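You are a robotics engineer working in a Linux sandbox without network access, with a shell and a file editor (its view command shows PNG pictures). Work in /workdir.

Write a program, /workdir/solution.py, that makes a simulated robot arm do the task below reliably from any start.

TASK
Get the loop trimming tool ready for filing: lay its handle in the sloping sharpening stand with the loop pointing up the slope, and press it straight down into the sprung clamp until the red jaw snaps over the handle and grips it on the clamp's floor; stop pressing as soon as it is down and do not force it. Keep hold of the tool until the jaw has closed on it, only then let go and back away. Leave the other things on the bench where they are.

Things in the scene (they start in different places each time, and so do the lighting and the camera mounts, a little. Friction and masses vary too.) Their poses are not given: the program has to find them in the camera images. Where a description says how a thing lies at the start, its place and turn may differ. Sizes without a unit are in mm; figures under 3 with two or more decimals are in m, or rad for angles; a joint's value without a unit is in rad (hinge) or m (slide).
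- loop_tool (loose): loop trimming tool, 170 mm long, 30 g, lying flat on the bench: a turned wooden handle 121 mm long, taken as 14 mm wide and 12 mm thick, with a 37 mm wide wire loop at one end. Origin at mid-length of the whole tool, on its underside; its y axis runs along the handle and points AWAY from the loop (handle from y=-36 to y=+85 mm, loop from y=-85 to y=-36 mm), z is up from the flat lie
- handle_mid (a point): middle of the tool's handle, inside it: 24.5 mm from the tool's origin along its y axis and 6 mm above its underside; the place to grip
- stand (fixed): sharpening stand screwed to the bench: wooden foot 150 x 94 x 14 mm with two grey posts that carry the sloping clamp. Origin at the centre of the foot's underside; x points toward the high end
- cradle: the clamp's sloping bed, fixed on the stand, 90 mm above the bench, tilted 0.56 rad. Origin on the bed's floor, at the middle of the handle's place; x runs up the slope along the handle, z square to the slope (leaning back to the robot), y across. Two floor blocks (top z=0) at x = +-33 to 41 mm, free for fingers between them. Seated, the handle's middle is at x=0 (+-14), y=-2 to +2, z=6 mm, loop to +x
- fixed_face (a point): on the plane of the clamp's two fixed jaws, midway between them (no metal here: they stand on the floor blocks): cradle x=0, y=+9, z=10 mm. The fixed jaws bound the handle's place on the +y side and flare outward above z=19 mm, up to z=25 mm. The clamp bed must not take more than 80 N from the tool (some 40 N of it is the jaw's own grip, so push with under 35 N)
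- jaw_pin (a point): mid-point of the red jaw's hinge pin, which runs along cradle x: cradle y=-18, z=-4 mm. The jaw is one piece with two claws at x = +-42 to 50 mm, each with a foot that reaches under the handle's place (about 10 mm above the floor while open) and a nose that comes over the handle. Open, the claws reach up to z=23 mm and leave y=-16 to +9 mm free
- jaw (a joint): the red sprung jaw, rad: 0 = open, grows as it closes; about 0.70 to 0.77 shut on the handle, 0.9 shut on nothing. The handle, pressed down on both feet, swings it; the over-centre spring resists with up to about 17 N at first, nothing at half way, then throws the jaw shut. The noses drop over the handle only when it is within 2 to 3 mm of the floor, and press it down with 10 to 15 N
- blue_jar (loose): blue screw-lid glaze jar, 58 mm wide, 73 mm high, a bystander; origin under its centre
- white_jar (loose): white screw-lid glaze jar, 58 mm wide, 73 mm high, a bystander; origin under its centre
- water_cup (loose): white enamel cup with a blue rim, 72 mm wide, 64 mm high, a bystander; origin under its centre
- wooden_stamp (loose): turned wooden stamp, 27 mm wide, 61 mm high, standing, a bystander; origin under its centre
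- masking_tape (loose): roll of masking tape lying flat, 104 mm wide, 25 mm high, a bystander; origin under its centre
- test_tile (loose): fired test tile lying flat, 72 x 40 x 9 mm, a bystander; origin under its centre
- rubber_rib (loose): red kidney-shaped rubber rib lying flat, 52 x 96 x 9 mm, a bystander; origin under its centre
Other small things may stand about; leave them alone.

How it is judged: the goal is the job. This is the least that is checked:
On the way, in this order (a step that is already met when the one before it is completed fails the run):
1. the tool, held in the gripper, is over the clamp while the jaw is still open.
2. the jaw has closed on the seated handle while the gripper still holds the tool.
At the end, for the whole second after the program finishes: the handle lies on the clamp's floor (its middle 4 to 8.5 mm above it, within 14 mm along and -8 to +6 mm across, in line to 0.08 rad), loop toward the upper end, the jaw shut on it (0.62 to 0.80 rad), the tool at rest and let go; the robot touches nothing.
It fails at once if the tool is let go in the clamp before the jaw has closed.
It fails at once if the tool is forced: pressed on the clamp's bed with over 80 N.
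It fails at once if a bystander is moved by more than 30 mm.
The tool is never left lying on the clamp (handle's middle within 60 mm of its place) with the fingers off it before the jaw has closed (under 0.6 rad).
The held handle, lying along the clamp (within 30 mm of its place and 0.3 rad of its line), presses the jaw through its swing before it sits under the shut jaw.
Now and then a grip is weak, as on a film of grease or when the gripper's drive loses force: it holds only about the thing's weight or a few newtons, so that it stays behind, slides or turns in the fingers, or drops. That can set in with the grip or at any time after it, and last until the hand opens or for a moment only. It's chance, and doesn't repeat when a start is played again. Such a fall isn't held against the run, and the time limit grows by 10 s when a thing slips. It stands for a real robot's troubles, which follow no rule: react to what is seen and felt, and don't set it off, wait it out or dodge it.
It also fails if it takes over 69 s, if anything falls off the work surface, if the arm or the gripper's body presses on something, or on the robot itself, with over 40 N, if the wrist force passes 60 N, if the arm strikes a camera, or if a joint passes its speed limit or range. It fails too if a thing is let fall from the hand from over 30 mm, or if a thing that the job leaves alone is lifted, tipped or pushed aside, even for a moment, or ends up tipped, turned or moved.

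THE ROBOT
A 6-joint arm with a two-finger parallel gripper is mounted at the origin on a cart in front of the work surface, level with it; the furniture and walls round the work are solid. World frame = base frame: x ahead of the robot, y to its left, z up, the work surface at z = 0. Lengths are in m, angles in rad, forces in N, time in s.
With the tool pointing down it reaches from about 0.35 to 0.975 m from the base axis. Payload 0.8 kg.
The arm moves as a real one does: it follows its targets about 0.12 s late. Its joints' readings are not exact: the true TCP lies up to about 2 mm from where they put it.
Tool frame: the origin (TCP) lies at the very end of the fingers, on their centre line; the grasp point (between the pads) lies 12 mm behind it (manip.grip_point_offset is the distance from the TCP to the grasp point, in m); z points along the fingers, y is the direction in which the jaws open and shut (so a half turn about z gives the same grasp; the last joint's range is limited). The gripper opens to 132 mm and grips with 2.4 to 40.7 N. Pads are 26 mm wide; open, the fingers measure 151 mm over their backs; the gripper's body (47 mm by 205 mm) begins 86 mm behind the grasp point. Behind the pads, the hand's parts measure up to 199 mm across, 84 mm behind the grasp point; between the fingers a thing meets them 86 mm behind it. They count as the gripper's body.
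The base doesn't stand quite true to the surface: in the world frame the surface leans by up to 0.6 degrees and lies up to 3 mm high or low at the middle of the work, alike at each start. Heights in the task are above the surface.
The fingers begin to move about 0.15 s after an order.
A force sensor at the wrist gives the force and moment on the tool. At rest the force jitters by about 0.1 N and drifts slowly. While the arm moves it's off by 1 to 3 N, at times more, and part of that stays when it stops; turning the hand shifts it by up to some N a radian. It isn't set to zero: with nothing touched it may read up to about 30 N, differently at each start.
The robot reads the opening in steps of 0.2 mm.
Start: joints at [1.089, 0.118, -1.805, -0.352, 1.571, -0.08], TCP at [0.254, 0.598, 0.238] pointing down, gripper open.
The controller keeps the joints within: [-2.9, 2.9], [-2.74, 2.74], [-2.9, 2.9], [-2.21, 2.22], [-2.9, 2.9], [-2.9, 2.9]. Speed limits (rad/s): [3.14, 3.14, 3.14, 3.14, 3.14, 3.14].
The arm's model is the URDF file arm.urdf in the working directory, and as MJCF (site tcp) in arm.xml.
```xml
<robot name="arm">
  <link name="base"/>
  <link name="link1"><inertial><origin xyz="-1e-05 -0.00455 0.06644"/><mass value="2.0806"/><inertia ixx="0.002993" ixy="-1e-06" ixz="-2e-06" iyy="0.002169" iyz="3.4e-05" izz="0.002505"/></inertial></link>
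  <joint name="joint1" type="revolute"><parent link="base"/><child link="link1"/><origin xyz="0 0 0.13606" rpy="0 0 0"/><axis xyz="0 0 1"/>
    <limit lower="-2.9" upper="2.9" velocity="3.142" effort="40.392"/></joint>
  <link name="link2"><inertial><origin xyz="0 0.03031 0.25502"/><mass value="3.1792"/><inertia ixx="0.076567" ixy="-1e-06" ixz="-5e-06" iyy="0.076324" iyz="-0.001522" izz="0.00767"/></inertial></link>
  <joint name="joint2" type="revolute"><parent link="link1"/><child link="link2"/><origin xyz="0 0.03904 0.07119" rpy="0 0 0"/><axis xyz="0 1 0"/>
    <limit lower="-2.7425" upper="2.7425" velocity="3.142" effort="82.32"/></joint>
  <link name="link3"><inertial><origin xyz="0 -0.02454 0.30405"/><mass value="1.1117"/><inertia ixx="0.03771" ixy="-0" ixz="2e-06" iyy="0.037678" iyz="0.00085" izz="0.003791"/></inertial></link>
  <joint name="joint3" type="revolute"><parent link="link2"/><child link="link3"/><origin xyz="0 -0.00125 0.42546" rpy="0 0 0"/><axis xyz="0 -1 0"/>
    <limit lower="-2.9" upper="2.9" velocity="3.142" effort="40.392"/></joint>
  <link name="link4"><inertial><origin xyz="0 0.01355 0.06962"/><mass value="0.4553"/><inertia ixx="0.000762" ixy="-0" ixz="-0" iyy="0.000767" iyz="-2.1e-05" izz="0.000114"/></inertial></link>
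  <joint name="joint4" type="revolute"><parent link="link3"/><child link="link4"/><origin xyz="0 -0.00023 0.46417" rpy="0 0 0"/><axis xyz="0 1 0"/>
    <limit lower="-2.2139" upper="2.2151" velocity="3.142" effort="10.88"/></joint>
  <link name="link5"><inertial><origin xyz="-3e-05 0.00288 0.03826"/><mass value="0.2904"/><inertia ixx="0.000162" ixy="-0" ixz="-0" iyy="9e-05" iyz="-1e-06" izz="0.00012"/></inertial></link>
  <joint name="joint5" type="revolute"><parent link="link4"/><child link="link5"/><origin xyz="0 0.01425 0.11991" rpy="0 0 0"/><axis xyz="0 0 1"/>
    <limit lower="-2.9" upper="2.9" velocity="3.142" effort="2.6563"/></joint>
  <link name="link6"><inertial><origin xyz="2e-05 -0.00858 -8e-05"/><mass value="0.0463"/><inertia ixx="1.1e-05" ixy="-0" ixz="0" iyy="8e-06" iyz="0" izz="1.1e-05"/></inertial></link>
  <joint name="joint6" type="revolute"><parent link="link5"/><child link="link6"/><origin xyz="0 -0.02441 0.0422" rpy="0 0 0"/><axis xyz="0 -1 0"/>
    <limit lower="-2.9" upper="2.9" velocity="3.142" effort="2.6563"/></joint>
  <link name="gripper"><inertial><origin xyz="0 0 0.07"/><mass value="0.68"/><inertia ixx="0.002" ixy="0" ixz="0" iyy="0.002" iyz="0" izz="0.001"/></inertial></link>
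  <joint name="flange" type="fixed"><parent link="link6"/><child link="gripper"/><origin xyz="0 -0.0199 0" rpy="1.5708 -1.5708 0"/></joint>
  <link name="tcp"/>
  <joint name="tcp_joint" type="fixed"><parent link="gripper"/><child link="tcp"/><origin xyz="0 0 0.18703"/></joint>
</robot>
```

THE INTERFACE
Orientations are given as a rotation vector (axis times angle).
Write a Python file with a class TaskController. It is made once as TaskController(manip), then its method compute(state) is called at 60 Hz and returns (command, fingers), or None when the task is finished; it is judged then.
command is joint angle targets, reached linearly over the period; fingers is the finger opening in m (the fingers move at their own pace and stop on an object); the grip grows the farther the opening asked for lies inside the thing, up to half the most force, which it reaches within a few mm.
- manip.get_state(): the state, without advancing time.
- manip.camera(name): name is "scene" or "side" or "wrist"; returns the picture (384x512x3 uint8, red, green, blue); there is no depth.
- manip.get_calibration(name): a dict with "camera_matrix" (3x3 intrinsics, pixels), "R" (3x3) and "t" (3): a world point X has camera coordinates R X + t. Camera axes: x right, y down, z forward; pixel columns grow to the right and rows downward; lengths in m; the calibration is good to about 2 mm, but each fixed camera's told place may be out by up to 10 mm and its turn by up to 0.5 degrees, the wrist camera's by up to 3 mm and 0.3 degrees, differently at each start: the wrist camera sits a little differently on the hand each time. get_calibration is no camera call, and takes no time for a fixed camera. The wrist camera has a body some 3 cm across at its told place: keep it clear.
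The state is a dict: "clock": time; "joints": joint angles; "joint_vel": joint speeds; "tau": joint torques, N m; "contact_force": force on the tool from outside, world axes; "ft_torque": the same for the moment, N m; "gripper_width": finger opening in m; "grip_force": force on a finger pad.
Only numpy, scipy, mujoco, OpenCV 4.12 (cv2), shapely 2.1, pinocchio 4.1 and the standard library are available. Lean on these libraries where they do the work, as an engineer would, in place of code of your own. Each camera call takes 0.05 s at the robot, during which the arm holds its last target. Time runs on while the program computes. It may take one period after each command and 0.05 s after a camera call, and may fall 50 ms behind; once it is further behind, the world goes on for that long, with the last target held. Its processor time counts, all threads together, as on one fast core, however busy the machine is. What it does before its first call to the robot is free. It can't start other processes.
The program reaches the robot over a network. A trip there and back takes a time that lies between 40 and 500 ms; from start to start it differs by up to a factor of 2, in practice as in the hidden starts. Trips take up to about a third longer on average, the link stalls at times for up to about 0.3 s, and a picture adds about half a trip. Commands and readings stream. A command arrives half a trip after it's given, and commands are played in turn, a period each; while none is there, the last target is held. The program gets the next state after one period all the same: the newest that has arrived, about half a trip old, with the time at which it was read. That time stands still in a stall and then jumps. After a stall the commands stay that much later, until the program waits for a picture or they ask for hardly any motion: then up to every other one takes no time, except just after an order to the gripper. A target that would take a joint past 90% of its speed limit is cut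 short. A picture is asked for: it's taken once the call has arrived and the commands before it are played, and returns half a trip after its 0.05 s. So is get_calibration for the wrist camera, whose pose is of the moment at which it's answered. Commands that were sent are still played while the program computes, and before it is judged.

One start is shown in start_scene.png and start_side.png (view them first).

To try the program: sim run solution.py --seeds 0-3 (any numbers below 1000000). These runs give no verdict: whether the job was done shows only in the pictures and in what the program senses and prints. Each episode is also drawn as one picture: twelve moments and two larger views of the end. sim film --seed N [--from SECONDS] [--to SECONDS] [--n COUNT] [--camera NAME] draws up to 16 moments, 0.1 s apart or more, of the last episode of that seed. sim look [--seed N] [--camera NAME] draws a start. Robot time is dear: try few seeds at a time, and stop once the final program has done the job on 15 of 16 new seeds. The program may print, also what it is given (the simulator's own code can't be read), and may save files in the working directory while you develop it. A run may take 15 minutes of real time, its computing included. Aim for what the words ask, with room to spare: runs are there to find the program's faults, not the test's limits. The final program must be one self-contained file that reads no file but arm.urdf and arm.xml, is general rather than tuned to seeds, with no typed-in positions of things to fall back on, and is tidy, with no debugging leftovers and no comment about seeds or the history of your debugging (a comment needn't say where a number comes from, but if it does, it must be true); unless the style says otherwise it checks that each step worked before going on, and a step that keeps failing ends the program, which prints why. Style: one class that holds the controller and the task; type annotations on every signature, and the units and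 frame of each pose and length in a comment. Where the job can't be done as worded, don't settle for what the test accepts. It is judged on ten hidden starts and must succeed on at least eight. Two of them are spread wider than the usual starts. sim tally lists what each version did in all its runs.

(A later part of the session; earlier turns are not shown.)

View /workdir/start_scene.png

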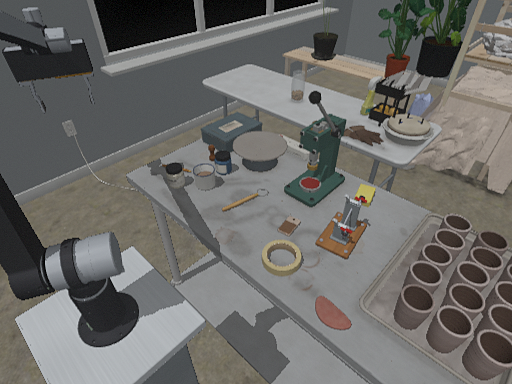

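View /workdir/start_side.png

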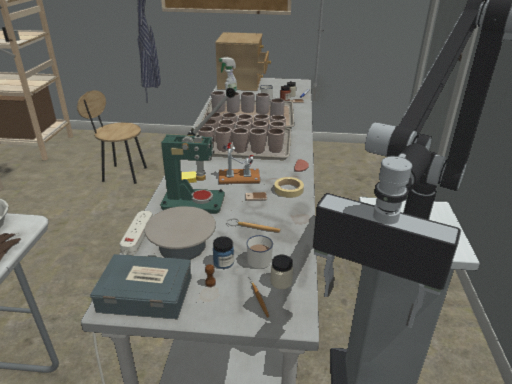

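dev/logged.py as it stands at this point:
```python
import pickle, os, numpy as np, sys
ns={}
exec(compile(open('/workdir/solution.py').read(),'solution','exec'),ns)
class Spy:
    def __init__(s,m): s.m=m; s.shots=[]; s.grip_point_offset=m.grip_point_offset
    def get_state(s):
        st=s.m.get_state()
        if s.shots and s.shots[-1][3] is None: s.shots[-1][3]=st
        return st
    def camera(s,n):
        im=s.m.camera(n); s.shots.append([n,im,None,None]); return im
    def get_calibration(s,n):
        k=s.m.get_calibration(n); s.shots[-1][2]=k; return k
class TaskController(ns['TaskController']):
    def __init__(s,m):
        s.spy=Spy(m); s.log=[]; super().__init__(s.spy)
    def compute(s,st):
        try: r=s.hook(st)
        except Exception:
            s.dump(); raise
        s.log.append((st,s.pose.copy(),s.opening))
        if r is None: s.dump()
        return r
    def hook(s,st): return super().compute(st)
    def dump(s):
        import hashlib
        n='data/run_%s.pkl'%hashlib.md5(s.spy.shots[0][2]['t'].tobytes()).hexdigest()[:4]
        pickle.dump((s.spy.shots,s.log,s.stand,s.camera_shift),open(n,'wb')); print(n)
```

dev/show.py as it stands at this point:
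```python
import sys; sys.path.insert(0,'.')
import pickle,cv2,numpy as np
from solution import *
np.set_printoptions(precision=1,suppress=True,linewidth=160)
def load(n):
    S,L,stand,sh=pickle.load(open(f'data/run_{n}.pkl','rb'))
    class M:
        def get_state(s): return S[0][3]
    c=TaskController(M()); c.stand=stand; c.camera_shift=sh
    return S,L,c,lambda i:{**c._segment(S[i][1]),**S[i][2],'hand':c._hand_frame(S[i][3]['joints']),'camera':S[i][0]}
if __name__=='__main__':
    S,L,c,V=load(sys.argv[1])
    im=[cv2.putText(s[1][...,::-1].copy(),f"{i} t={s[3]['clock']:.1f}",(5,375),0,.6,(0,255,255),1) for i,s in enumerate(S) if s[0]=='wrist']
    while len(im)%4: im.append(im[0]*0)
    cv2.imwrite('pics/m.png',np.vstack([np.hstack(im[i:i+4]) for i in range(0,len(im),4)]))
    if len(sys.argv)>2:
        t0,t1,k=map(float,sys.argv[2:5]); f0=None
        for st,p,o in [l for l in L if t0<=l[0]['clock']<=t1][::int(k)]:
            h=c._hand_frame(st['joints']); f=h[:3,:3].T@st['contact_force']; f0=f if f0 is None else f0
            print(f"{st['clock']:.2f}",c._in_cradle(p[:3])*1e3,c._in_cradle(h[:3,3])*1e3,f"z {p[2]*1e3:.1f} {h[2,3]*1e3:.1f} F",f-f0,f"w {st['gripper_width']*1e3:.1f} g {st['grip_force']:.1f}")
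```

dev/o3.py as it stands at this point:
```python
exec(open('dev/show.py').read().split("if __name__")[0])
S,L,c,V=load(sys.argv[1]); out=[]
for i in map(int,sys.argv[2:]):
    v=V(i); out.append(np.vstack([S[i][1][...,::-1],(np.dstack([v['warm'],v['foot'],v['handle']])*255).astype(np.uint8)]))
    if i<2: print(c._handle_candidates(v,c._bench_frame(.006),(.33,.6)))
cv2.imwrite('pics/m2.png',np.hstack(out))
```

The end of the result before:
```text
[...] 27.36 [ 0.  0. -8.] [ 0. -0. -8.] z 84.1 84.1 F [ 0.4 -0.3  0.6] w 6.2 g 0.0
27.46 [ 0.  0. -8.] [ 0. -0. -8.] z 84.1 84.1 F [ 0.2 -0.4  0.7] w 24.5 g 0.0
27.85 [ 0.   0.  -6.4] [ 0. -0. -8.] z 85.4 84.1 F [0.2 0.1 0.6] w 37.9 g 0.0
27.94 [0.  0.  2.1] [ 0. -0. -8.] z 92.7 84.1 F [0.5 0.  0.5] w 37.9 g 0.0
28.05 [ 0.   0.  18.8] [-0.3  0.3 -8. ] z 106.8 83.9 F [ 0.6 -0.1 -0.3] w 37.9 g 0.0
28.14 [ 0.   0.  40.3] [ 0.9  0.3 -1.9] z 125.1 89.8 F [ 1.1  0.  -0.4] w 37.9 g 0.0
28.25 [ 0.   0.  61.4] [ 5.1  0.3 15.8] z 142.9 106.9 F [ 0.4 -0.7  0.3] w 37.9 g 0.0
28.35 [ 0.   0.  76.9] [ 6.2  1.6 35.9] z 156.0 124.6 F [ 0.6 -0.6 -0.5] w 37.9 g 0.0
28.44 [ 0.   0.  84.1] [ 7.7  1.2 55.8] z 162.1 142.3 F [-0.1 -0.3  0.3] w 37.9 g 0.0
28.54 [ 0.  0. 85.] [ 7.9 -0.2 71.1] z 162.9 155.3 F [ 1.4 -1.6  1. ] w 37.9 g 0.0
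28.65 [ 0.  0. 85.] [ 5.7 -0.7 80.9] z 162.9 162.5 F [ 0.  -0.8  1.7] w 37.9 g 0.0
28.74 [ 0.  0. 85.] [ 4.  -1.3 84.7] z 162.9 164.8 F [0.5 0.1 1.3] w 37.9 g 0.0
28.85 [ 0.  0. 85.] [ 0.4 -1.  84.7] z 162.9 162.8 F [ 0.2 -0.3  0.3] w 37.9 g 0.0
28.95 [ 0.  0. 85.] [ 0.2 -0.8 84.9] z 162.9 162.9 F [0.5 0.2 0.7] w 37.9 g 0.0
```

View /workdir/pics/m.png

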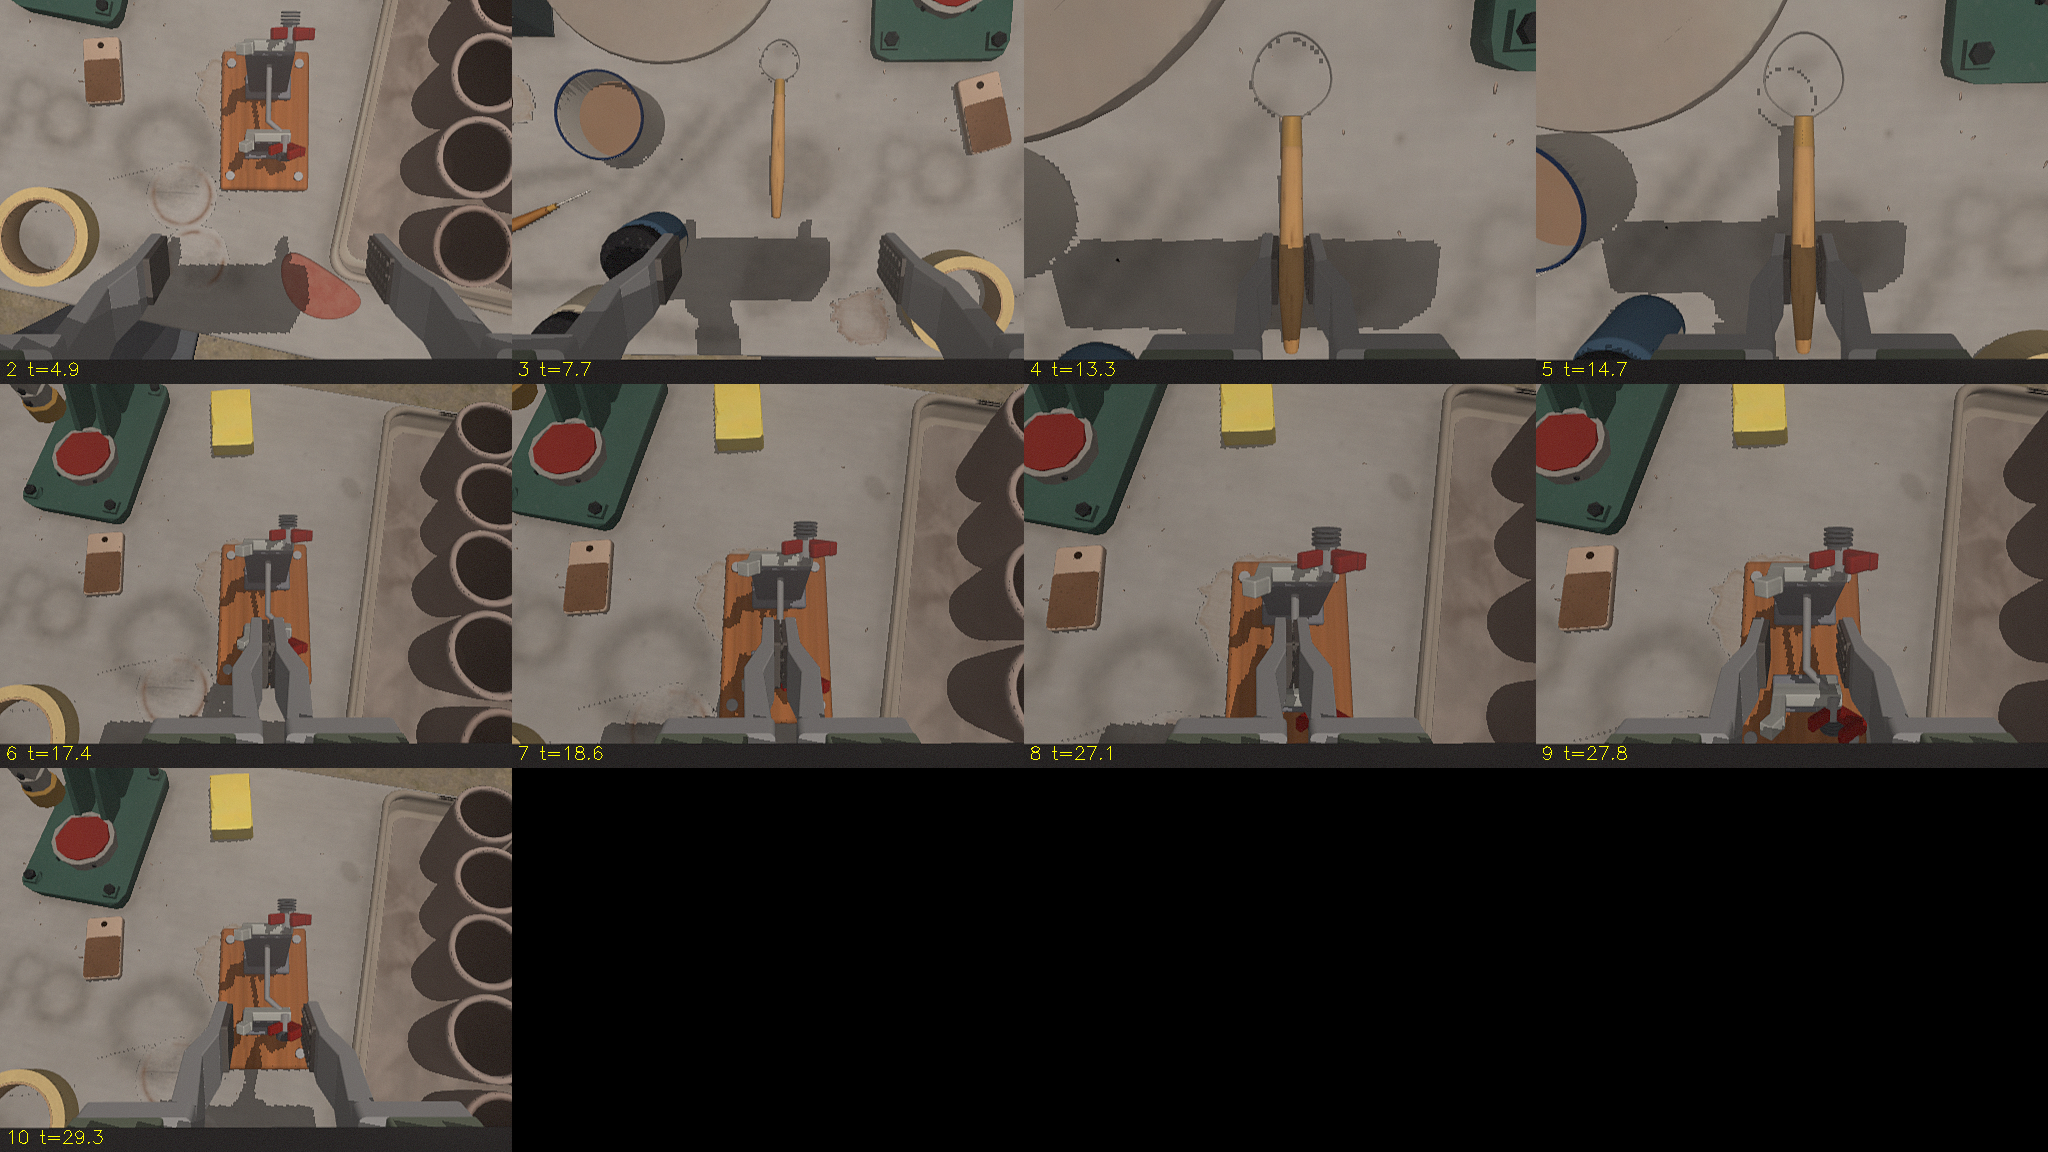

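```bash
cd /workdir; python dev/show.py f53f 14.6 17.2 4 | cut -c1-6,50-; sim film --seed 1 --from 14.6 --to 17 --n 12 --camera scene
```

```text
14.69 9.9 49.6 F [0. 0. 0.] w 14.0 g 20.3
14.76 0.4 49.6 F [0.  0.5 0.1] w 14.3 g 8.6
14.82 2.1 49.6 F [-0.1 -0.   0.1] w 14.3 g 3.8
14.89 5.7 49.7 F [ 0.2  0.2 -0.1] w 14.3 g 3.6
14.96 1.7 50.7 F [-0.2 -0.1 -0.4] w 13.6 g 2.5
15.03 0.4 54.3 F [ 0.3 -0.7  0.2] w 3.3 g 0.0
15.07 1.8 58.8 F [1.  0.3 1. ] w 1.1 g 0.0
15.15 5.8 65.7 F [ 0.4 -0.4  0.2] w 0.4 g 0.0
15.22 11.5 72.8 F [-0.8  0.6 -1. ] w 0.4 g 0.0
15.28 27.3 83.8 F [-0.1  1.3 -0.3] w 0.4 g 0.0
15.35 41.0 97.3 F [ 1.2 -0.3  0.5] w 0.4 g 0.0
15.42 49.1 111.6 F [ 0.7 -0.4  1.8] w 0.4 g 0.0
15.49 50.0 129.4 F [-0.9 -0.1  1.2] w 0.4 g 0.0
15.53 50.0 139.1 F [-1.6  1.   1.6] w 0.4 g 0.0
15.62 50.0 153.7 F [-2.   0.7  2.5] w 0.4 g 0.0
15.69 50.0 156.6 F [-2.3  0.1  0.2] w 0.4 g 0.0
15.76 50.0 156.1 F [-2.1  0.4 -0.3] w 0.4 g 0.0
15.82 50.0 156.9 F [-1.7  4.4 -0. ] w 0.4 g 0.0
15.89 50.0 156.7 F [-2.4 -1.6  0.1] w 0.4 g 0.0
15.95 50.0 157.8 F [-1.7  0.3  1.8] w 0.4 g 0.0
16.02 50.0 158.5 F [-4.1  0.1  2.2] w 0.4 g 0.0
16.07 51.0 158.6 F [-4.6  0.4  0.5] w 0.4 g 0.0
16.15 53.3 156.1 F [-3.5  1.1  3.5] w 0.4 g 0.0
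16.22 55.8 150.8 F [-6.6  0.3  1.8] w 0.4 g 0.0
16.29 58.1 150.5 F [-4.3  1.3  3.3] w 0.4 g 0.0
16.36 60.0 152.0 F [-5.6  1.   3.3] w 0.4 g 0.0
16.42 4 154.1 F [-5.5  1.   2.8] w 0.4 g 0.0
16.49 2 157.3 F [-5.6  0.3  3.4] w 0.4 g 0.0
16.56 7 160.1 F [-5.4  0.4  2.2] w 0.4 g 0.0
16.62 9 161.8 F [-4.1  0.1  3. ] w 0.4 g 0.0
16.68 2 F [-4.3  0.5  3.8] w 0.4 g 0.0
16.75 2 F [-4.8  1.   4.1] w 0.4 g 0.0
16.82 2 F [-5.2  0.8  3.2] w 0.4 g 0.0
16.89 8 F [-4.6  0.8  3.3] w 0.4 g 0.0
16.95 4 F [-5.1  0.7  4. ] w 0.4 g 0.0
17.02 1 F [-5.   0.9  3.5] w 0.4 g 0.0
17.08 9 F [-5.2  0.7  3.7] w 0.4 g 0.0
picture: /workdir/pics/part_0_1.png
```

View /workdir/pics/part_0_1.png

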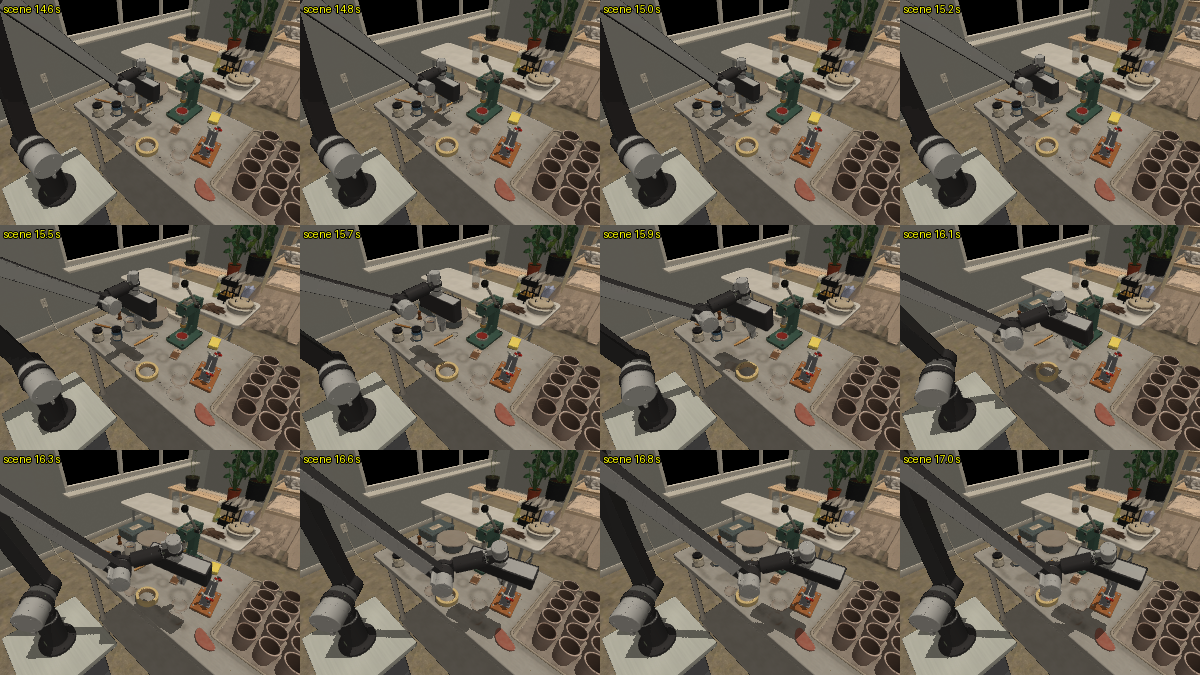

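```bash
cd /workdir; sim run dev/logged.py --seeds 2 | tee /tmp/o; n=$(grep -o 'run_....' /tmp/o | cut -c5-); python dev/show.py $n 18 28 5 | cut -c1-200
```

View /workdir/pics/m.png

```text
seed 2: ran (30.02 s, 0.58 s of it while the program computed)
  peaks (forces smoothed over 0.04 s; joint_speed as a share of its limit): {'wrist_N': 18.35, 'joint_speed': 0.46}
  printed:
    screws 7 [-0.2  0.1 -0.3  0.1 -0.2  0.4  0.2 -0.3  0.1 -0.2  0.2 -0.   0.2 -0.1] [ 0.52857595 -0.29235974 -0.00116877 -0.13918066]
    [  6.0 s] stand at [ 0.5286 -0.2924 -0.0012 -0.1392]
    cand 0.81 [-0.0053 -0.     -0.0248  0.1285] 0 0.55
    cand 0.81 [-0.0053 -0.     -0.0248  0.1285] 3.141592653589793 0.0
    cand 0.47 [ 0.0407 -0.0004 -0.0243  0.0985] 0 0.425
    cand 0.47 [ 0.0407 -0.0004 -0.0243  0.0985] 3.141592653589793 0.0
    [  8.8 s] tool at [0.445  0.1448 0.006  0.1846]
    touch -0.0018598749483108856 -0.003466666666666665
    0.014049 20.346216559410095 (np.float64(0.003250000000000003), np.float64(-0.0017974173281555322), np.float64(-0.00026640709646344576), np.float64(0.1365))
    screws 7 [-0.2  0.1 -0.3  0.1 -0.2  0.4  0.2 -0.3  0.1 -0.2  0.2 -0.   0.2 -0.1] [ 0.52876356 -0.29057213 -0.00116933 -0.13918054]
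    data/run_35df.pkl
seed 2 drawn, picture: /workdir/pics/film_5_2.png
1 run
18.01 [ 0. -0. 85.] [-8.6 10.7 89.8] z 160.8 160.3 F [0. 0. 0.] w 14.0 g 20.3
18.09 [ 0. -0. 85.] [-3.3  5.6 87.8] z 160.8 161.5 F [ 0.5  1.  -1. ] w 14.0 g 20.3
18.18 [ 0. -0. 85.] [-1.1  2.4 86.5] z 160.8 161.5 F [ 0.6  0.3 -0.9] w 14.0 g 20.3
18.25 [ 0. -0. 85.] [-0.3  1.5 85.8] z 160.8 161.4 F [ 0.3  1.2 -0.3] w 14.0 g 20.3
18.34 [ 0. -0. 85.] [-0.2  0.9 85.3] z 160.8 161.0 F [ 0.1  1.1 -0.8] w 14.0 g 20.3
18.62 [ 0.   0.  84.9] [-0.1  0.2 85. ] z 160.8 160.8 F [-0.3  0.8 -0.4] w 14.0 g 20.3
18.68 [ 0.  0. 82.] [-0.1  0.1 85. ] z 158.3 160.8 F [-0.1  1.  -0.7] w 14.0 g 20.3
18.78 [ 0.   0.  73.5] [ 0.1 -0.  84.9] z 151.1 160.8 F [ 0.   1.3 -0.4] w 14.0 g 20.3
18.87 [ 0.  -0.  60.4] [ 0.7 -0.8 83.1] z 140.0 159.6 F [ 0.2  1.2 -0.3] w 14.0 g 20.3
18.94 [-0.  -0.  46.4] [ 0.9 -1.7 77.3] z 128.2 154.8 F [-0.1  1.5 -0.1] w 14.0 g 20.3
18.97 [-0.  -0.  35.7] [ 0.8 -1.9 74.4] z 119.1 152.3 F [-0.3  1.5 -0.4] w 14.0 g 20.3
18.97 [ 0.  -0.  30.6] [ 0.8 -1.9 74.4] z 114.8 152.3 F [-0.3  1.5 -0.4] w 14.0 g 20.3
19.20 [ 0. -0. 30.] [-1.8 -1.6 49.6] z 114.2 129.9 F [-0.5  0.6 -0.7] w 14.0 g 20.3
19.28 [ 0. -0. 30.] [ 2.2 -2.1 47.5] z 114.2 130.2 F [0.5 0.7 0.6] w 14.0 g 20.3
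19.37 [ 0. -0. 30.] [ 0.7 -1.7 38.5] z 114.2 121.9 F [-0.3  1.1 -0.9] w 14.0 g 20.3
19.45 [ 0. -0. 30.] [-0.7 -0.9 32.2] z 114.2 115.8 F [-0.4  1.2 -1.2] w 14.0 g 20.3
19.53 [ 0. -0. 30.] [ 0.3 -0.8 30.8] z 114.2 115.1 F [ 0.1  0.9 -0.8] w 14.0 g 20.3
19.62 [ 0. -0. 30.] [ 0.7 -0.6 30.5] z 114.2 115.0 F [-0.5  0.7 -0.4] w 14.0 g 20.3
19.89 [ 0. -0. 30.] [ 0.7 -0.2 30.4] z 114.2 114.9 F [-0.6  0.8 -0.5] w 14.0 g 20.3
19.98 [ 0.   0.  29.7] [ 0.8 -0.2 30.4] z 114.0 115.0 F [-0.   0.7 -0.3] w 14.0 g 20.3
20.06 [ 0.   0.  28.8] [ 0.7 -0.2 30.3] z 113.3 114.9 F [-0.2  1.  -0.4] w 14.0 g 20.3
20.14 [ 0.  0. 28.] [ 0.5 -0.1 29.9] z 112.6 114.4 F [ 0.3  1.2 -0.5] w 14.0 g 20.3
20.23 [ 0.   0.  27.2] [-0.2  0.2 28.8] z 111.8 113.1 F [-0.1  1.4 -1. ] w 14.0 g 20.3
20.30 [ 0.   0.  26.3] [-0.5  0.3 28.1] z 111.1 112.4 F [-0.1  0.7 -0.4] w 14.0 g 20.3
20.39 [ 0.   0.  25.5] [-0.7  0.3 27.1] z 110.4 111.4 F [-0.3  1.1 -0.7] w 14.0 g 20.3
20.48 [ 0.   0.  24.7] [-0.2  0.1 26.5] z 109.7 111.2 F [ 0.1  0.9 -0.4] w 14.0 g 20.3
20.56 [ 0.   0.  23.8] [-0.1  0.1 25.7] z 109.0 110.5 F [ 0.1  1.  -0.5] w 14.0 g 20.3
20.64 [ 0.  0. 23.] [-0.1  0.  24.8] z 108.3 109.8 F [-0.1  1.  -0.5] w 14.0 g 20.3
20.73 [ 0.   0.  22.2] [-0.   0.  24.1] z 107.6 109.2 F [ 0.   1.2 -0.8] w 14.0 g 20.3
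20.81 [ 0.   0.  21.3] [-0.   0.  23.2] z 106.9 108.5 F [-0.4  0.9 -0.4] w 14.0 g 20.3
20.89 [ 0.   0.  20.5] [ 0.  -0.  22.4] z 106.2 107.8 F [-0.2  0.7 -0.5] w 14.0 g 20.3
20.98 [ 0.   0.  19.7] [ 0.  -0.  21.6] z 105.5 107.1 F [ 0.1  0.9 -0.4] w 14.0 g 20.3
21.06 [ 0.   0.  18.8] [ 0.  -0.  20.7] z 104.8 106.4 F [ 0.   1.3 -0.4] w 14.0 g 20.3
21.12 [ 0.  0. 18.] [ 0.  -0.  20.1] z 104.1 105.9 F [-0.1  0.8 -0.3] w 14.0 g 20.3
21.23 [ 0.   0.  17.2] [ 0.  -0.  19.1] z 103.4 105.0 F [-0.5  0.9 -0. ] w 14.0 g 20.3
21.31 [ 0.   0.  16.7] [ 0.  -0.  18.2] z 103.0 104.3 F [-0.2  1.2 -0.3] w 14.0 g 20.3
21.38 [ 0.   0.  16.4] [ 0.  -0.  17.5] z 102.7 103.7 F [-0.2  1.1 -0.6] w 14.0 g 20.3
21.48 [ 0.   0.  16.1] [-0.   0.  16.9] z 102.4 103.1 F [-0.2  1.  -0.4] w 14.0 g 20.3
21.55 [ 0.   0.  15.7] [ 0.  -0.  16.5] z 102.2 102.9 F [-0.   0.9 -0.5] w 14.0 g 20.3
21.63 [ 0.   0.  15.4] [ 0.  -0.  16.2] z 101.9 102.6 F [-0.2  0.9 -0.4] w 14.0 g 20.3
21.73 [ 0.   0.  15.1] [ 0.  -0.  15.8] z 101.6 102.3 F [-0.   1.  -0.6] w 14.0 g 20.3
21.81 [ 0.   0.  14.7] [ 0.  -0.  15.5] z 101.3 102.0 F [-0.3  0.9 -0.6] w 14.0 g 20.3
21.88 [ 0.   0.  14.4] [ 0.  -0.  15.2] z 101.0 101.7 F [ 0.2  0.5 -0.1] w 14.0 g 20.3
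21.97 [ 0.   0.  14.1] [ 0.  -0.  14.9] z 100.7 101.4 F [-0.2  0.6 -0.2] w 14.0 g 20.3
22.06 [ 0.   0.  13.7] [ 0.  -0.  14.5] z 100.5 101.1 F [ 0.1  0.7 -0.7] w 14.0 g 20.3
22.14 [ 0.   0.  13.4] [ 0.  -0.  14.2] z 100.2 100.8 F [-0.2  0.9 -0.4] w 14.0 g 20.3
22.23 [ 0.   0.  13.1] [ 0.  -0.  13.8] z 99.9 100.6 F [ 0.1  0.8 -0.5] w 14.0 g 20.3
22.31 [ 0.   0.  12.7] [ 0.  -0.  13.5] z 99.6 100.3 F [ 0.1  1.  -0.4] w 14.0 g 20.3
22.39 [ 0.   0.  12.4] [ 0.  -0.  13.2] z 99.3 100.0 F [ 0.2  0.8 -0.4] w 14.0 g 20.3
22.48 [ 0.   0.  12.1] [ 0.  -0.  12.8] z 99.1 99.7 F [-0.   0.8 -0.3] w 14.0 g 20.3
22.55 [ 0.   0.  11.7] [ 0.  -0.  12.5] z 98.8 99.5 F [-0.1  0.7 -0.7] w 14.0 g 20.3
22.64 [ 0.   0.  11.4] [ 0.  -0.  12.2] z 98.5 99.1 F [ 0.1  0.7 -0.2] w 14.0 g 20.3
22.73 [ 0.   0.  11.1] [ 0.1 -0.1 11.9] z 98.2 99.0 F [-0.3  1.   0.5] w 14.0 g 20.3
22.80 [ 0.  -0.  10.7] [ 0.2 -0.3 11.8] z 97.9 98.9 F [-0.4  0.6  1.2] w 14.0 g 20.3
22.89 [ 0.  -0.  10.4] [ 0.3 -0.6 11.6] z 97.6 98.9 F [-0.5  0.8  2.3] w 14.0 g 20.3
22.98 [ 0.  -0.  10.1] [ 0.4 -0.7 11.5] z 97.4 98.8 F [-0.5  1.3  3.5] w 14.0 g 20.4
23.06 [ 0.  -0.   9.7] [ 0.6 -1.  11.4] z 97.1 98.8 F [-1.   1.3  5. ] w 14.0 g 20.4
23.14 [ 0.  -0.   9.4] [ 0.8 -1.3 11.3] z 96.8 98.8 F [-1.1  1.6  6.8] w 14.0 g 20.4
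23.23 [ 0.  -0.   9.1] [ 1.1 -1.6 11.2] z 96.5 98.9 F [-1.1  1.8  8.4] w 14.0 g 20.4
23.31 [ 0.  -0.   8.7] [ 1.3 -1.9 11.2] z 96.2 99.0 F [-1.5  1.9  9.3] w 14.0 g 20.4
23.39 [ 0.  -0.   8.4] [ 1.6 -2.2 11.1] z 95.9 99.1 F [-1.8  2.2  9.9] w 14.0 g 20.4
23.48 [ 0.  -0.   8.1] [ 1.8 -2.5 11.1] z 95.7 99.2 F [-2.   2.  10.9] w 14.0 g 20.4
23.56 [ 0.  -0.   7.7] [ 2.1 -2.8 11. ] z 95.4 99.3 F [-1.8  1.6 11.4] w 14.0 g 20.4
23.63 [ 0.  -0.   7.4] [ 2.4 -3.  11. ] z 95.1 99.4 F [-2.1  1.8 12.4] w 14.0 g 20.4
23.73 [ 0.  -0.   7.1] [ 2.7 -3.3 11. ] z 94.8 99.6 F [-2.6  1.9 13.3] w 14.0 g 20.4
23.81 [ 0.  -0.   6.7] [ 3.  -3.6 10.9] z 94.5 99.7 F [-2.6  1.6 14.1] w 14.0 g 20.4
23.89 [ 0.  -0.   6.4] [ 3.3 -3.9 10.9] z 94.3 99.8 F [-2.1  1.7 13.9] w 14.0 g 20.4
23.98 [ 0.  -0.   6.1] [ 3.6 -4.1 10.8] z 94.0 99.9 F [-2.8  1.7 15.2] w 14.0 g 20.4
24.06 [ 0.  -0.   5.7] [ 3.9 -4.4 10.8] z 93.7 100.1 F [-2.8  1.9 16. ] w 14.0 g 20.4
24.14 [ 0.  -0.   5.4] [ 4.2 -4.6 10.8] z 93.4 100.2 F [-2.6  2.3 16.6] w 14.0 g 20.4
24.23 [ 0.  -0.   5.1] [ 4.5 -4.9 10.7] z 93.1 100.3 F [-2.7  1.8 17.3] w 14.0 g 20.3
24.31 [ 0.  -0.   4.8] [ 4.8 -5.2 10.7] z 92.9 100.5 F [-3.2  1.8 17.5] w 14.0 g 20.4
24.39 [ 0.  -0.   4.5] [ 5.1 -5.4 10.7] z 92.6 100.6 F [-3.   1.9 18. ] w 14.0 g 20.4
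24.47 [ 0.  -0.   4.1] [ 5.3 -5.6 10.7] z 92.3 100.7 F [-2.9  1.6 18.1] w 14.0 g 20.4
24.56 [ 0.  -0.   3.8] [ 5.6 -5.8 10.6] z 92.1 100.8 F [-2.4  1.8 17.8] w 14.0 g 20.4
24.64 [ 0.  -0.   3.5] [ 6.  -6.1 10.6] z 91.8 101.0 F [-2.8  1.7 18.2] w 14.0 g 20.4
24.72 [ 0.  -0.   3.1] [ 6.3 -6.3 10.6] z 91.5 101.1 F [-3.1  1.7 18.1] w 14.0 g 20.4
24.81 [ 0.  -0.   2.8] [ 6.6 -6.5 10.6] z 91.2 101.3 F [-3.1  1.9 18. ] w 14.0 g 20.4
24.89 [ 0.  -0.   2.5] [ 7.  -6.7 10.5] z 90.9 101.5 F [-3.   1.6 18.5] w 14.0 g 20.4
24.98 [ 0.  -0.   2.1] [ 7.2 -6.5 10.2] z 90.6 101.3 F [-3.1  2.  18.8] w 14.0 g 20.4
25.06 [ 0.  -0.   1.8] [ 7.2 -5.8  9.6] z 90.4 100.8 F [-2.9  1.9 17.4] w 14.0 g 20.4
25.06 [ 0.  -0.   1.7] [ 7.2 -5.8  9.6] z 90.2 100.8 F [-2.9  1.9 17.4] w 14.0 g 20.4
25.23 [ 0.  -0.   1.5] [ 7.  -3.   6.4] z 90.1 98.0 F [0.9 1.  7.2] w 14.0 g 20.4
25.30 [ 0.  -0.   1.1] [ 6.1 -1.5  5.1] z 89.8 96.4 F [0.3 1.3 4.4] w 14.0 g 20.4
25.39 [ 0.  -0.   0.8] [4.3 1.4 2.7] z 89.5 93.4 F [0.  1.5 1.1] w 14.0 g 20.3
25.48 [ 0.  -0.   0.5] [2.7 2.9 1. ] z 89.2 91.1 F [ 0.2  0.9 -0.2] w 14.0 g 20.4
25.55 [ 0.  -0.   0.1] [2.5 2.6 0.5] z 88.9 90.6 F [-1.   0.6  2. ] w 14.0 g 20.4
25.64 [ 0.  -0.  -0.2] [2.6 2.6 0.5] z 88.7 90.6 F [-0.3  1.7  2.3] w 14.0 g 20.4
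25.73 [ 0.  -0.  -0.5] [2.6 2.6 0.4] z 88.4 90.6 F [-0.9  2.   4.2] w 14.0 g 20.4
25.80 [ 0.  -0.  -0.9] [2.6 2.6 0.4] z 88.1 90.5 F [-1.3  2.2  5.5] w 14.0 g 20.4
25.88 [ 0.  -0.  -1.2] [2.6 2.6 0.4] z 87.8 90.5 F [-1.8  3.   7.2] w 14.0 g 20.4
25.98 [ 0.  -0.  -1.3] [2.6 2.6 0.3] z 87.8 90.5 F [-2.6  3.1  9.7] w 14.0 g 20.4
26.05 [ 0.  -0.  -1.3] [2.6 2.6 0.3] z 87.8 90.5 F [-2.9  4.  11.3] w 14.0 g 20.4
26.13 [ 0.  -0.  -1.3] [2.6 2.6 0.3] z 87.8 90.5 F [-3.5  4.5 12.6] w 14.0 g 20.4
26.23 [ 0.  -0.  -1.3] [2.6 2.6 0.3] z 87.8 90.5 F [-3.6  4.4 13.1] w 14.0 g 20.4
26.30 [ 0.  -0.  -1.3] [2.6 2.6 0.3] z 87.8 90.5 F [-3.4  4.4 13. ] w 14.0 g 20.4
26.68 [ 0.  -0.  -1.3] [2.6 2.6 0.3] z 87.8 90.5 F [-3.5  4.3 12.8] w 14.0 g 20.4
26.77 [ 0.  -0.  -1.3] [2.6 2.6 0.3] z 87.8 90.5 F [-3.5  4.3 13. ] w 14.0 g 20.4
26.85 [ 0.  -0.  -1.3] [ 1.3  1.4 -1.3] z 87.8 88.4 F [ 0.7  0.6 -1.2] w 16.5 g 0.4
26.93 [ 0.  -0.  -1.3] [-1.6  1.5 -2.6] z 87.8 85.7 F [-1.3  2.1 -0.6] w 29.9 g 0.0
27.02 [ 0.  -0.  -1.3] [ 0.2  1.4 -2.1] z 87.8 87.1 F [0.1 1.9 0.2] w 36.6 g 0.0
27.09 [ 0.  -0.  -1.3] [-1.7  1.1 -2.8] z 87.8 85.5 F [-0.8  1.4 -0.5] w 37.7 g 0.0
27.38 [ 0.  -0.  -0.7] [-1.6 -2.1 -1.8] z 88.2 86.5 F [-0.3  1.3  0. ] w 37.9 g 0.0
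27.47 [ 0.  -0.   3.7] [-2.5 -2.4 -2.1] z 92.0 85.7 F [-0.1  0.8 -0.3] w 37.9 g 0.0
27.55 [ 0.  -0.  14.1] [-1.9 -2.8 -1.8] z 100.8 86.3 F [0.2 0.7 0.1] w 37.9 g 0.0
27.62 [ 0.  -0.  29.5] [-3.6 -2.2 -1. ] z 113.8 86.1 F [-0.2  0.3 -1.9] w 37.9 g 0.0
27.72 [ 0.  -0.  47.2] [-2.9 -2.   8.5] z 128.9 94.5 F [ 0.5  1.6 -0.6] w 37.9 g 0.0
27.80 [ 0. -0. 64.] [-2.5 -2.2 22.5] z 143.0 106.5 F [ 0.8 -0.3 -1.7] w 37.9 g 0.0
27.88 [ 0.  -0.  76.6] [-1.9 -2.3 39.6] z 153.7 121.4 F [-0.4  0.5 -0.2] w 37.9 g 0.0
27.97 [ 0.  -0.  83.3] [-1.  -2.5 56.9] z 159.4 136.5 F [ 0.7  1.4 -0.2] w 37.9 g 0.0
```

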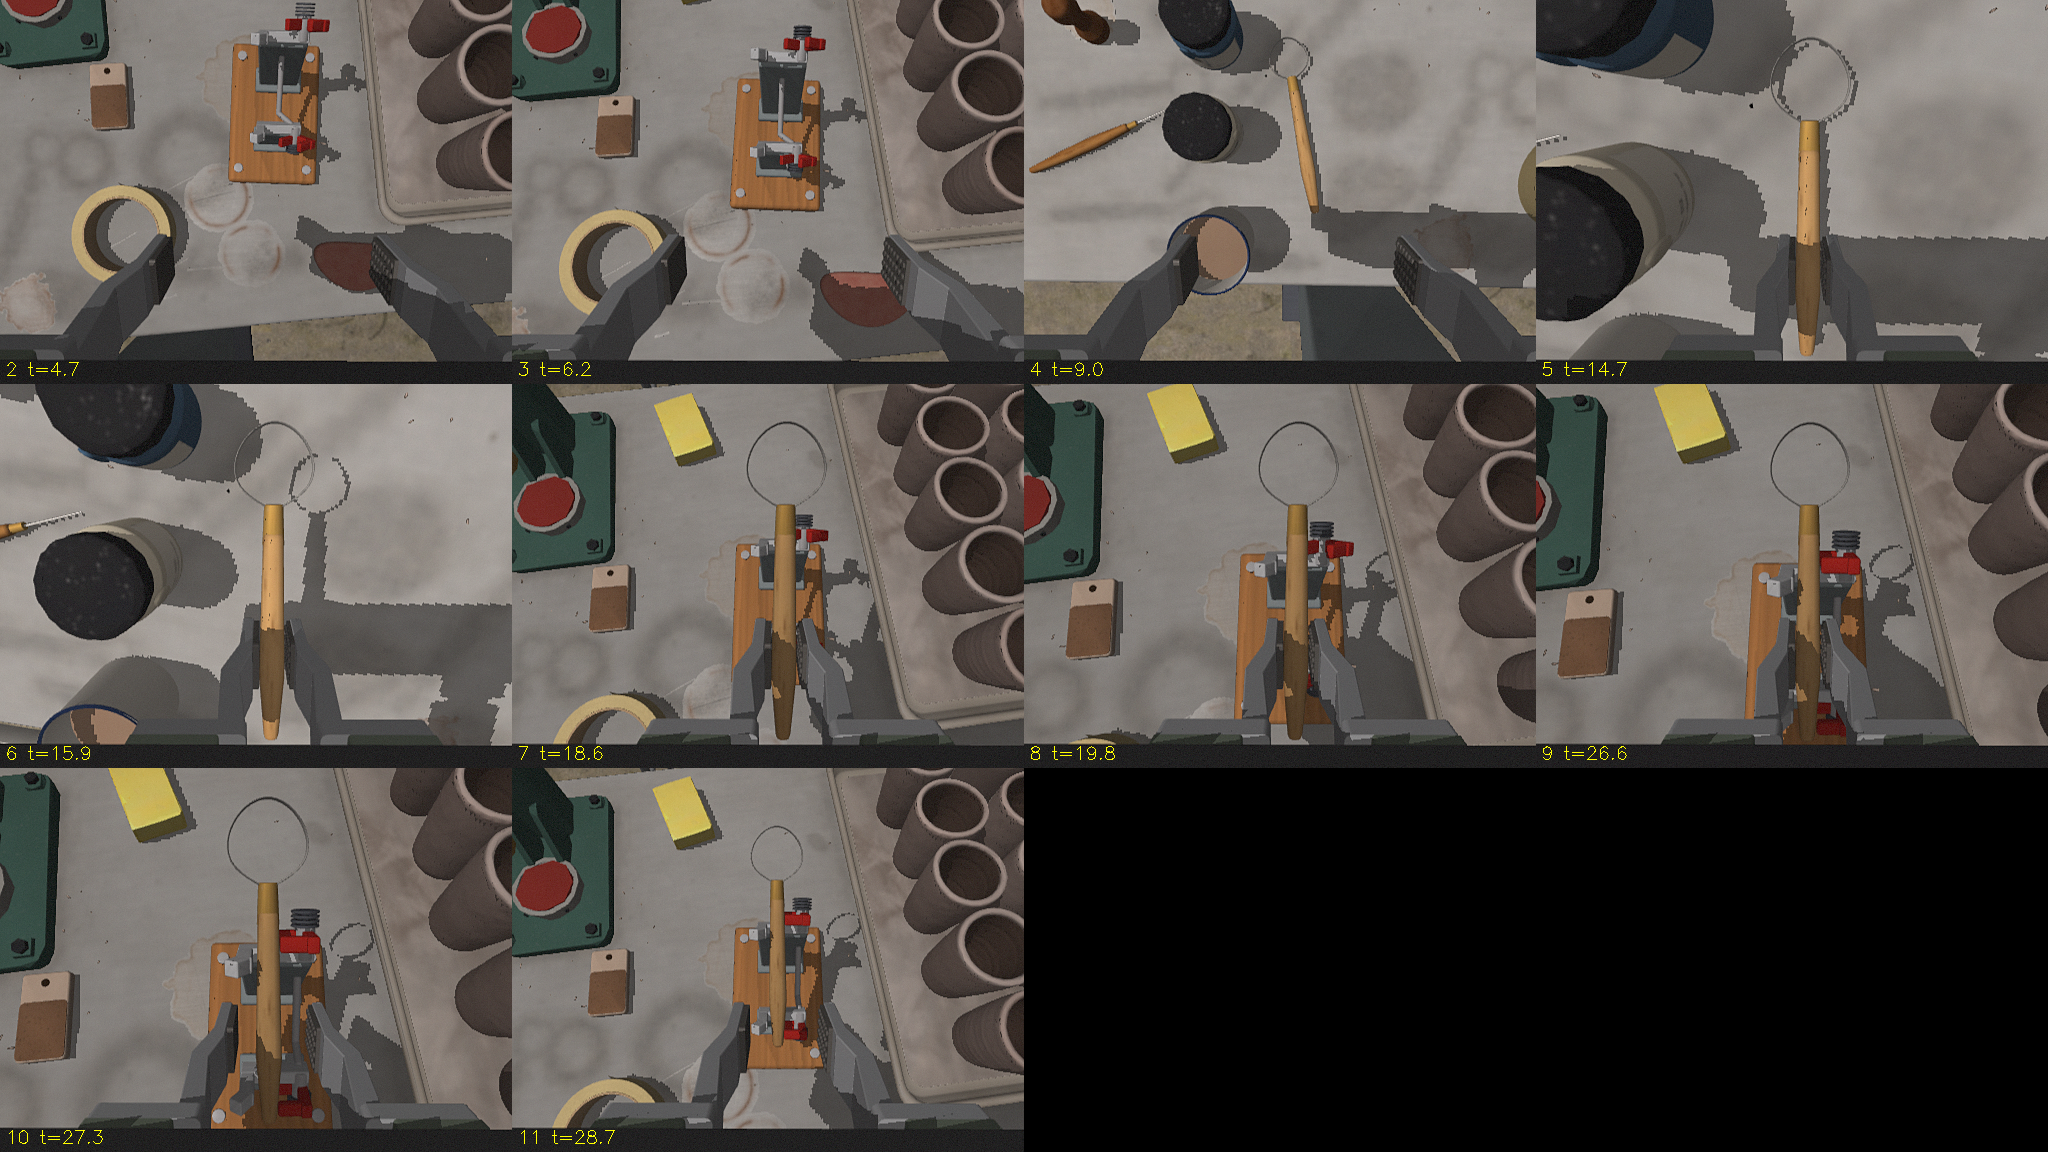

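```bash
cd /workdir; sim film --seed 2 --from 22.5 --to 25.8 --n 12 --camera wrist; cat > dev/o5.py <<'E'
exec(open('dev/show.py').read().split("if __name__")[0])
S,L,c,V=load('35df'); q0=None
for st,p,o in [l for l in L if 22.5<l[0]['clock']<26.4][::15]:
    if q0 is None: q0=st['joints']; t0=st['tau']; c.joints=q0.copy(); print(np.round(q0*100))
    c._command(p); print(round(st['clock'],2),(st['joints']-c.joints)*1e3,(st['joints']-q0)*1e3,st['tau']-t0)
out=[]
for i in (7,8,9,10,11):
    v=V(i); v['im']=S[i][1][...,::-1].copy()
    f=c._rectify(v,'im',c._frame(c._offset(c._cradle(),z=.012)),(.08,.045),.00025)[0]
    for y in (-30,-20,-10,0,10): cv2.line(f,(0,180+4*y),(640,180+4*y),(0,255,255),1)
    for x in (-46,46): cv2.line(f,(320+4*x,0),(320+4*x,40),(0,255,255),1)
    out.append(f[::-1])
cv2.imwrite('pics/m2.png',np.vstack([np.hstack(out[:3]),np.hstack(out[2:])]))
E
python dev/o5.py; ls -t pics | head -3
```

View /workdir/pics/m2.png

```text
picture: /workdir/pics/part_1_2.png
[ -70.   25. -237. -153.  186.  -49.]
22.51 [-0.5 -2.6 -0.8  1.8  0.2 -0.4] [0. 0. 0. 0. 0. 0.] [0. 0. 0. 0. 0. 0.]
22.76 [-0.5 -2.7 -0.8  1.3 -0.2 -0. ] [ 0.5  3.2  1.1 -2.9 -0.7  0.9] [ 0.1  0.2 -0.   0.1  0.  -0. ]
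23.01 [-1.  -3.4 -0.8  0.  -1.4  3.8] [ 0.7  5.8  2.3 -6.5 -2.2  5.3] [ 0.4  1.1 -0.1  0.4  0.1 -0.2]
23.26 [-1.6 -4.1 -0.5 -2.  -2.8  1.3] [  0.6   8.5   3.8 -10.9  -3.8   3.3] [ 0.9  2.5 -0.3  1.   0.2 -0.2]
23.51 [-2.4 -4.9 -0.1 -4.3 -3.5  0.6] [  0.4  11.    5.3 -15.6  -4.8   3.1] [ 1.3  3.1 -0.5  1.3  0.2 -0.1]
23.76 [-3.2 -5.7  0.3 -6.6 -3.9 -0.1] [  0.2  13.5   6.8 -20.2  -5.5   3.1] [ 1.6  3.7 -0.6  1.6  0.2 -0.1]
24.01 [-4.1 -6.5  0.7 -8.8 -4.  -0.7] [ -0.1  16.    8.4 -24.7  -5.9   3. ] [ 2.   4.4 -0.8  1.9  0.2  0. ]
24.24 [ -4.8  -7.5   1.  -10.8  -4.1  -0.9] [ -0.3  18.4   9.9 -29.   -6.3   3.3] [ 2.3  4.9 -1.   2.3  0.2  0. ]
24.51 [ -5.5  -8.1   1.3 -13.5  -4.4  -0.8] [ -0.4  20.9  11.3 -33.9  -6.8   3.9] [ 2.6  5.3 -1.   2.4  0.2 -0. ]
24.76 [ -6.   -8.1   1.2 -18.9  -4.8  -0.9] [ -0.3  24.2  12.3 -41.5  -7.5   4.4] [ 2.6  5.2 -1.   2.4  0.2 -0. ]
25.01 [ -5.7  -8.2   1.3 -21.4  -4.1  -1. ] [  0.5  27.4  13.6 -46.3  -7.1   4.8] [ 2.4  5.2 -1.   2.5  0.2  0. ]
25.25 [-2.6 -5.3  5.  -7.2  4.9 -2.5] [  4.   32.5  18.1 -33.6   1.8   3.6] [ 0.7  2.4 -2.6  2.1  0.1 -0. ]
25.49 [ 5.8 -2.7  2.   3.5 -0.3 -3.9] [ 13.   38.4  16.3 -25.1  -3.7   2.7] [-0.1  0.6 -3.6  1.2 -0.1 -0.1]
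25.76 [ 2.3 -3.4  0.6  2.   7.8 -7.2] [ 10.1  41.   16.1 -28.9   4.1  -0.1] [-2.4  1.1 -4.5  0.7 -0.2  0.1]
26.01 [ 1.6 -3.6 -0.8 -1.8  8.8 -5.8] [  9.8  42.8  15.4 -34.1   5.    1.7] [-2.7  2.4 -4.3  1.2 -0.3  0.1]
26.26 [ 1.  -2.6 -1.1 -4.3 10.6 -5.8] [  9.1  43.7  15.1 -36.6   6.8   1.7] [-2.7  2.9 -4.   1.3 -0.3  0.2]
m2.png
part_1_2.png
m.png
```

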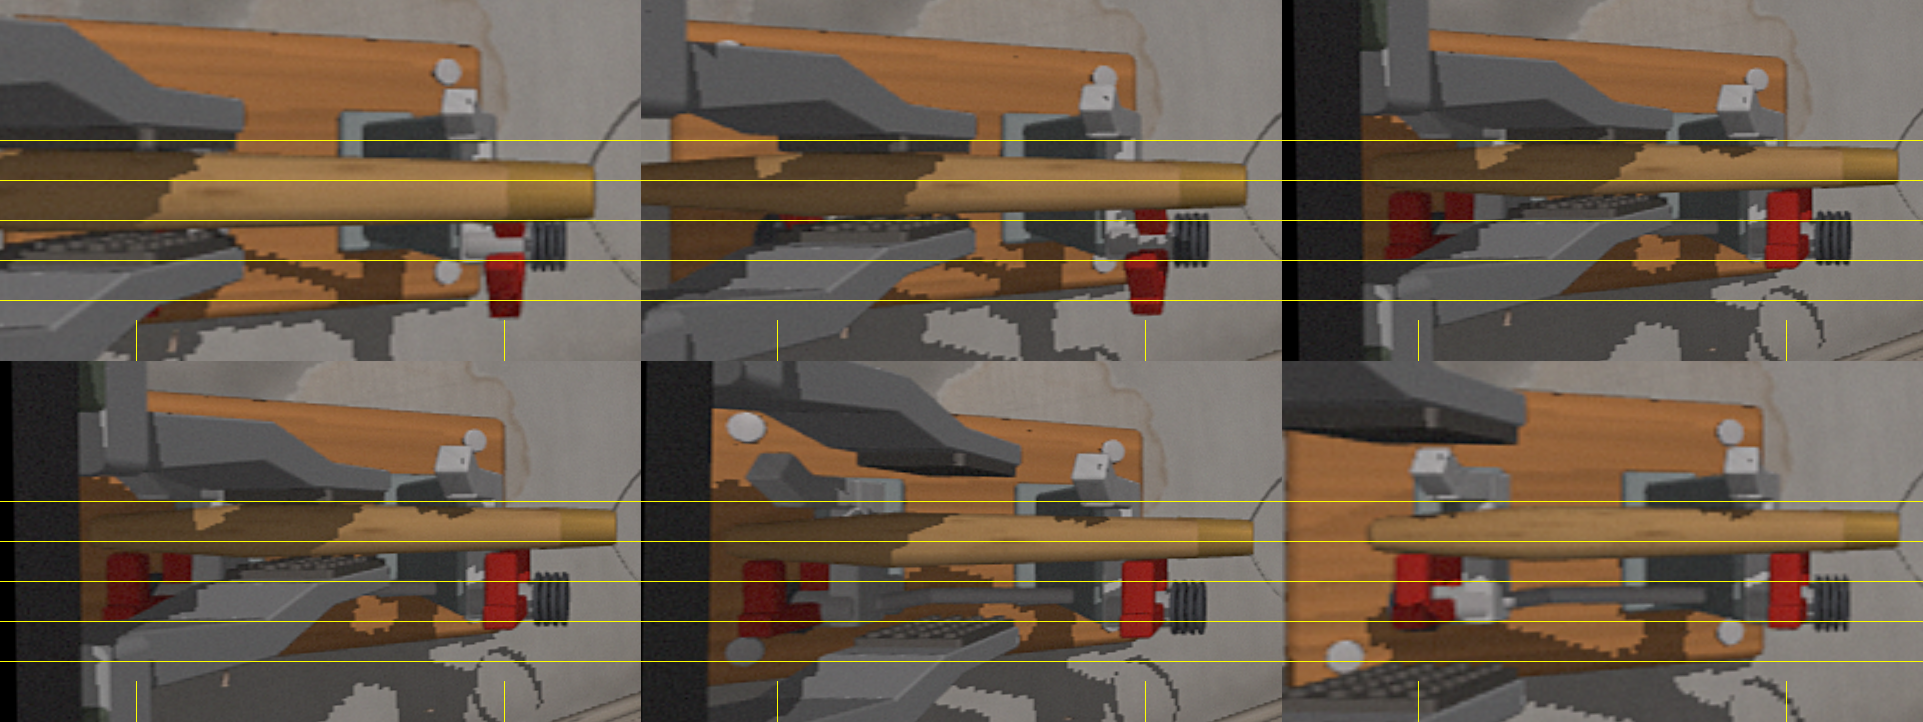

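View /workdir/pics/part_1_2.png

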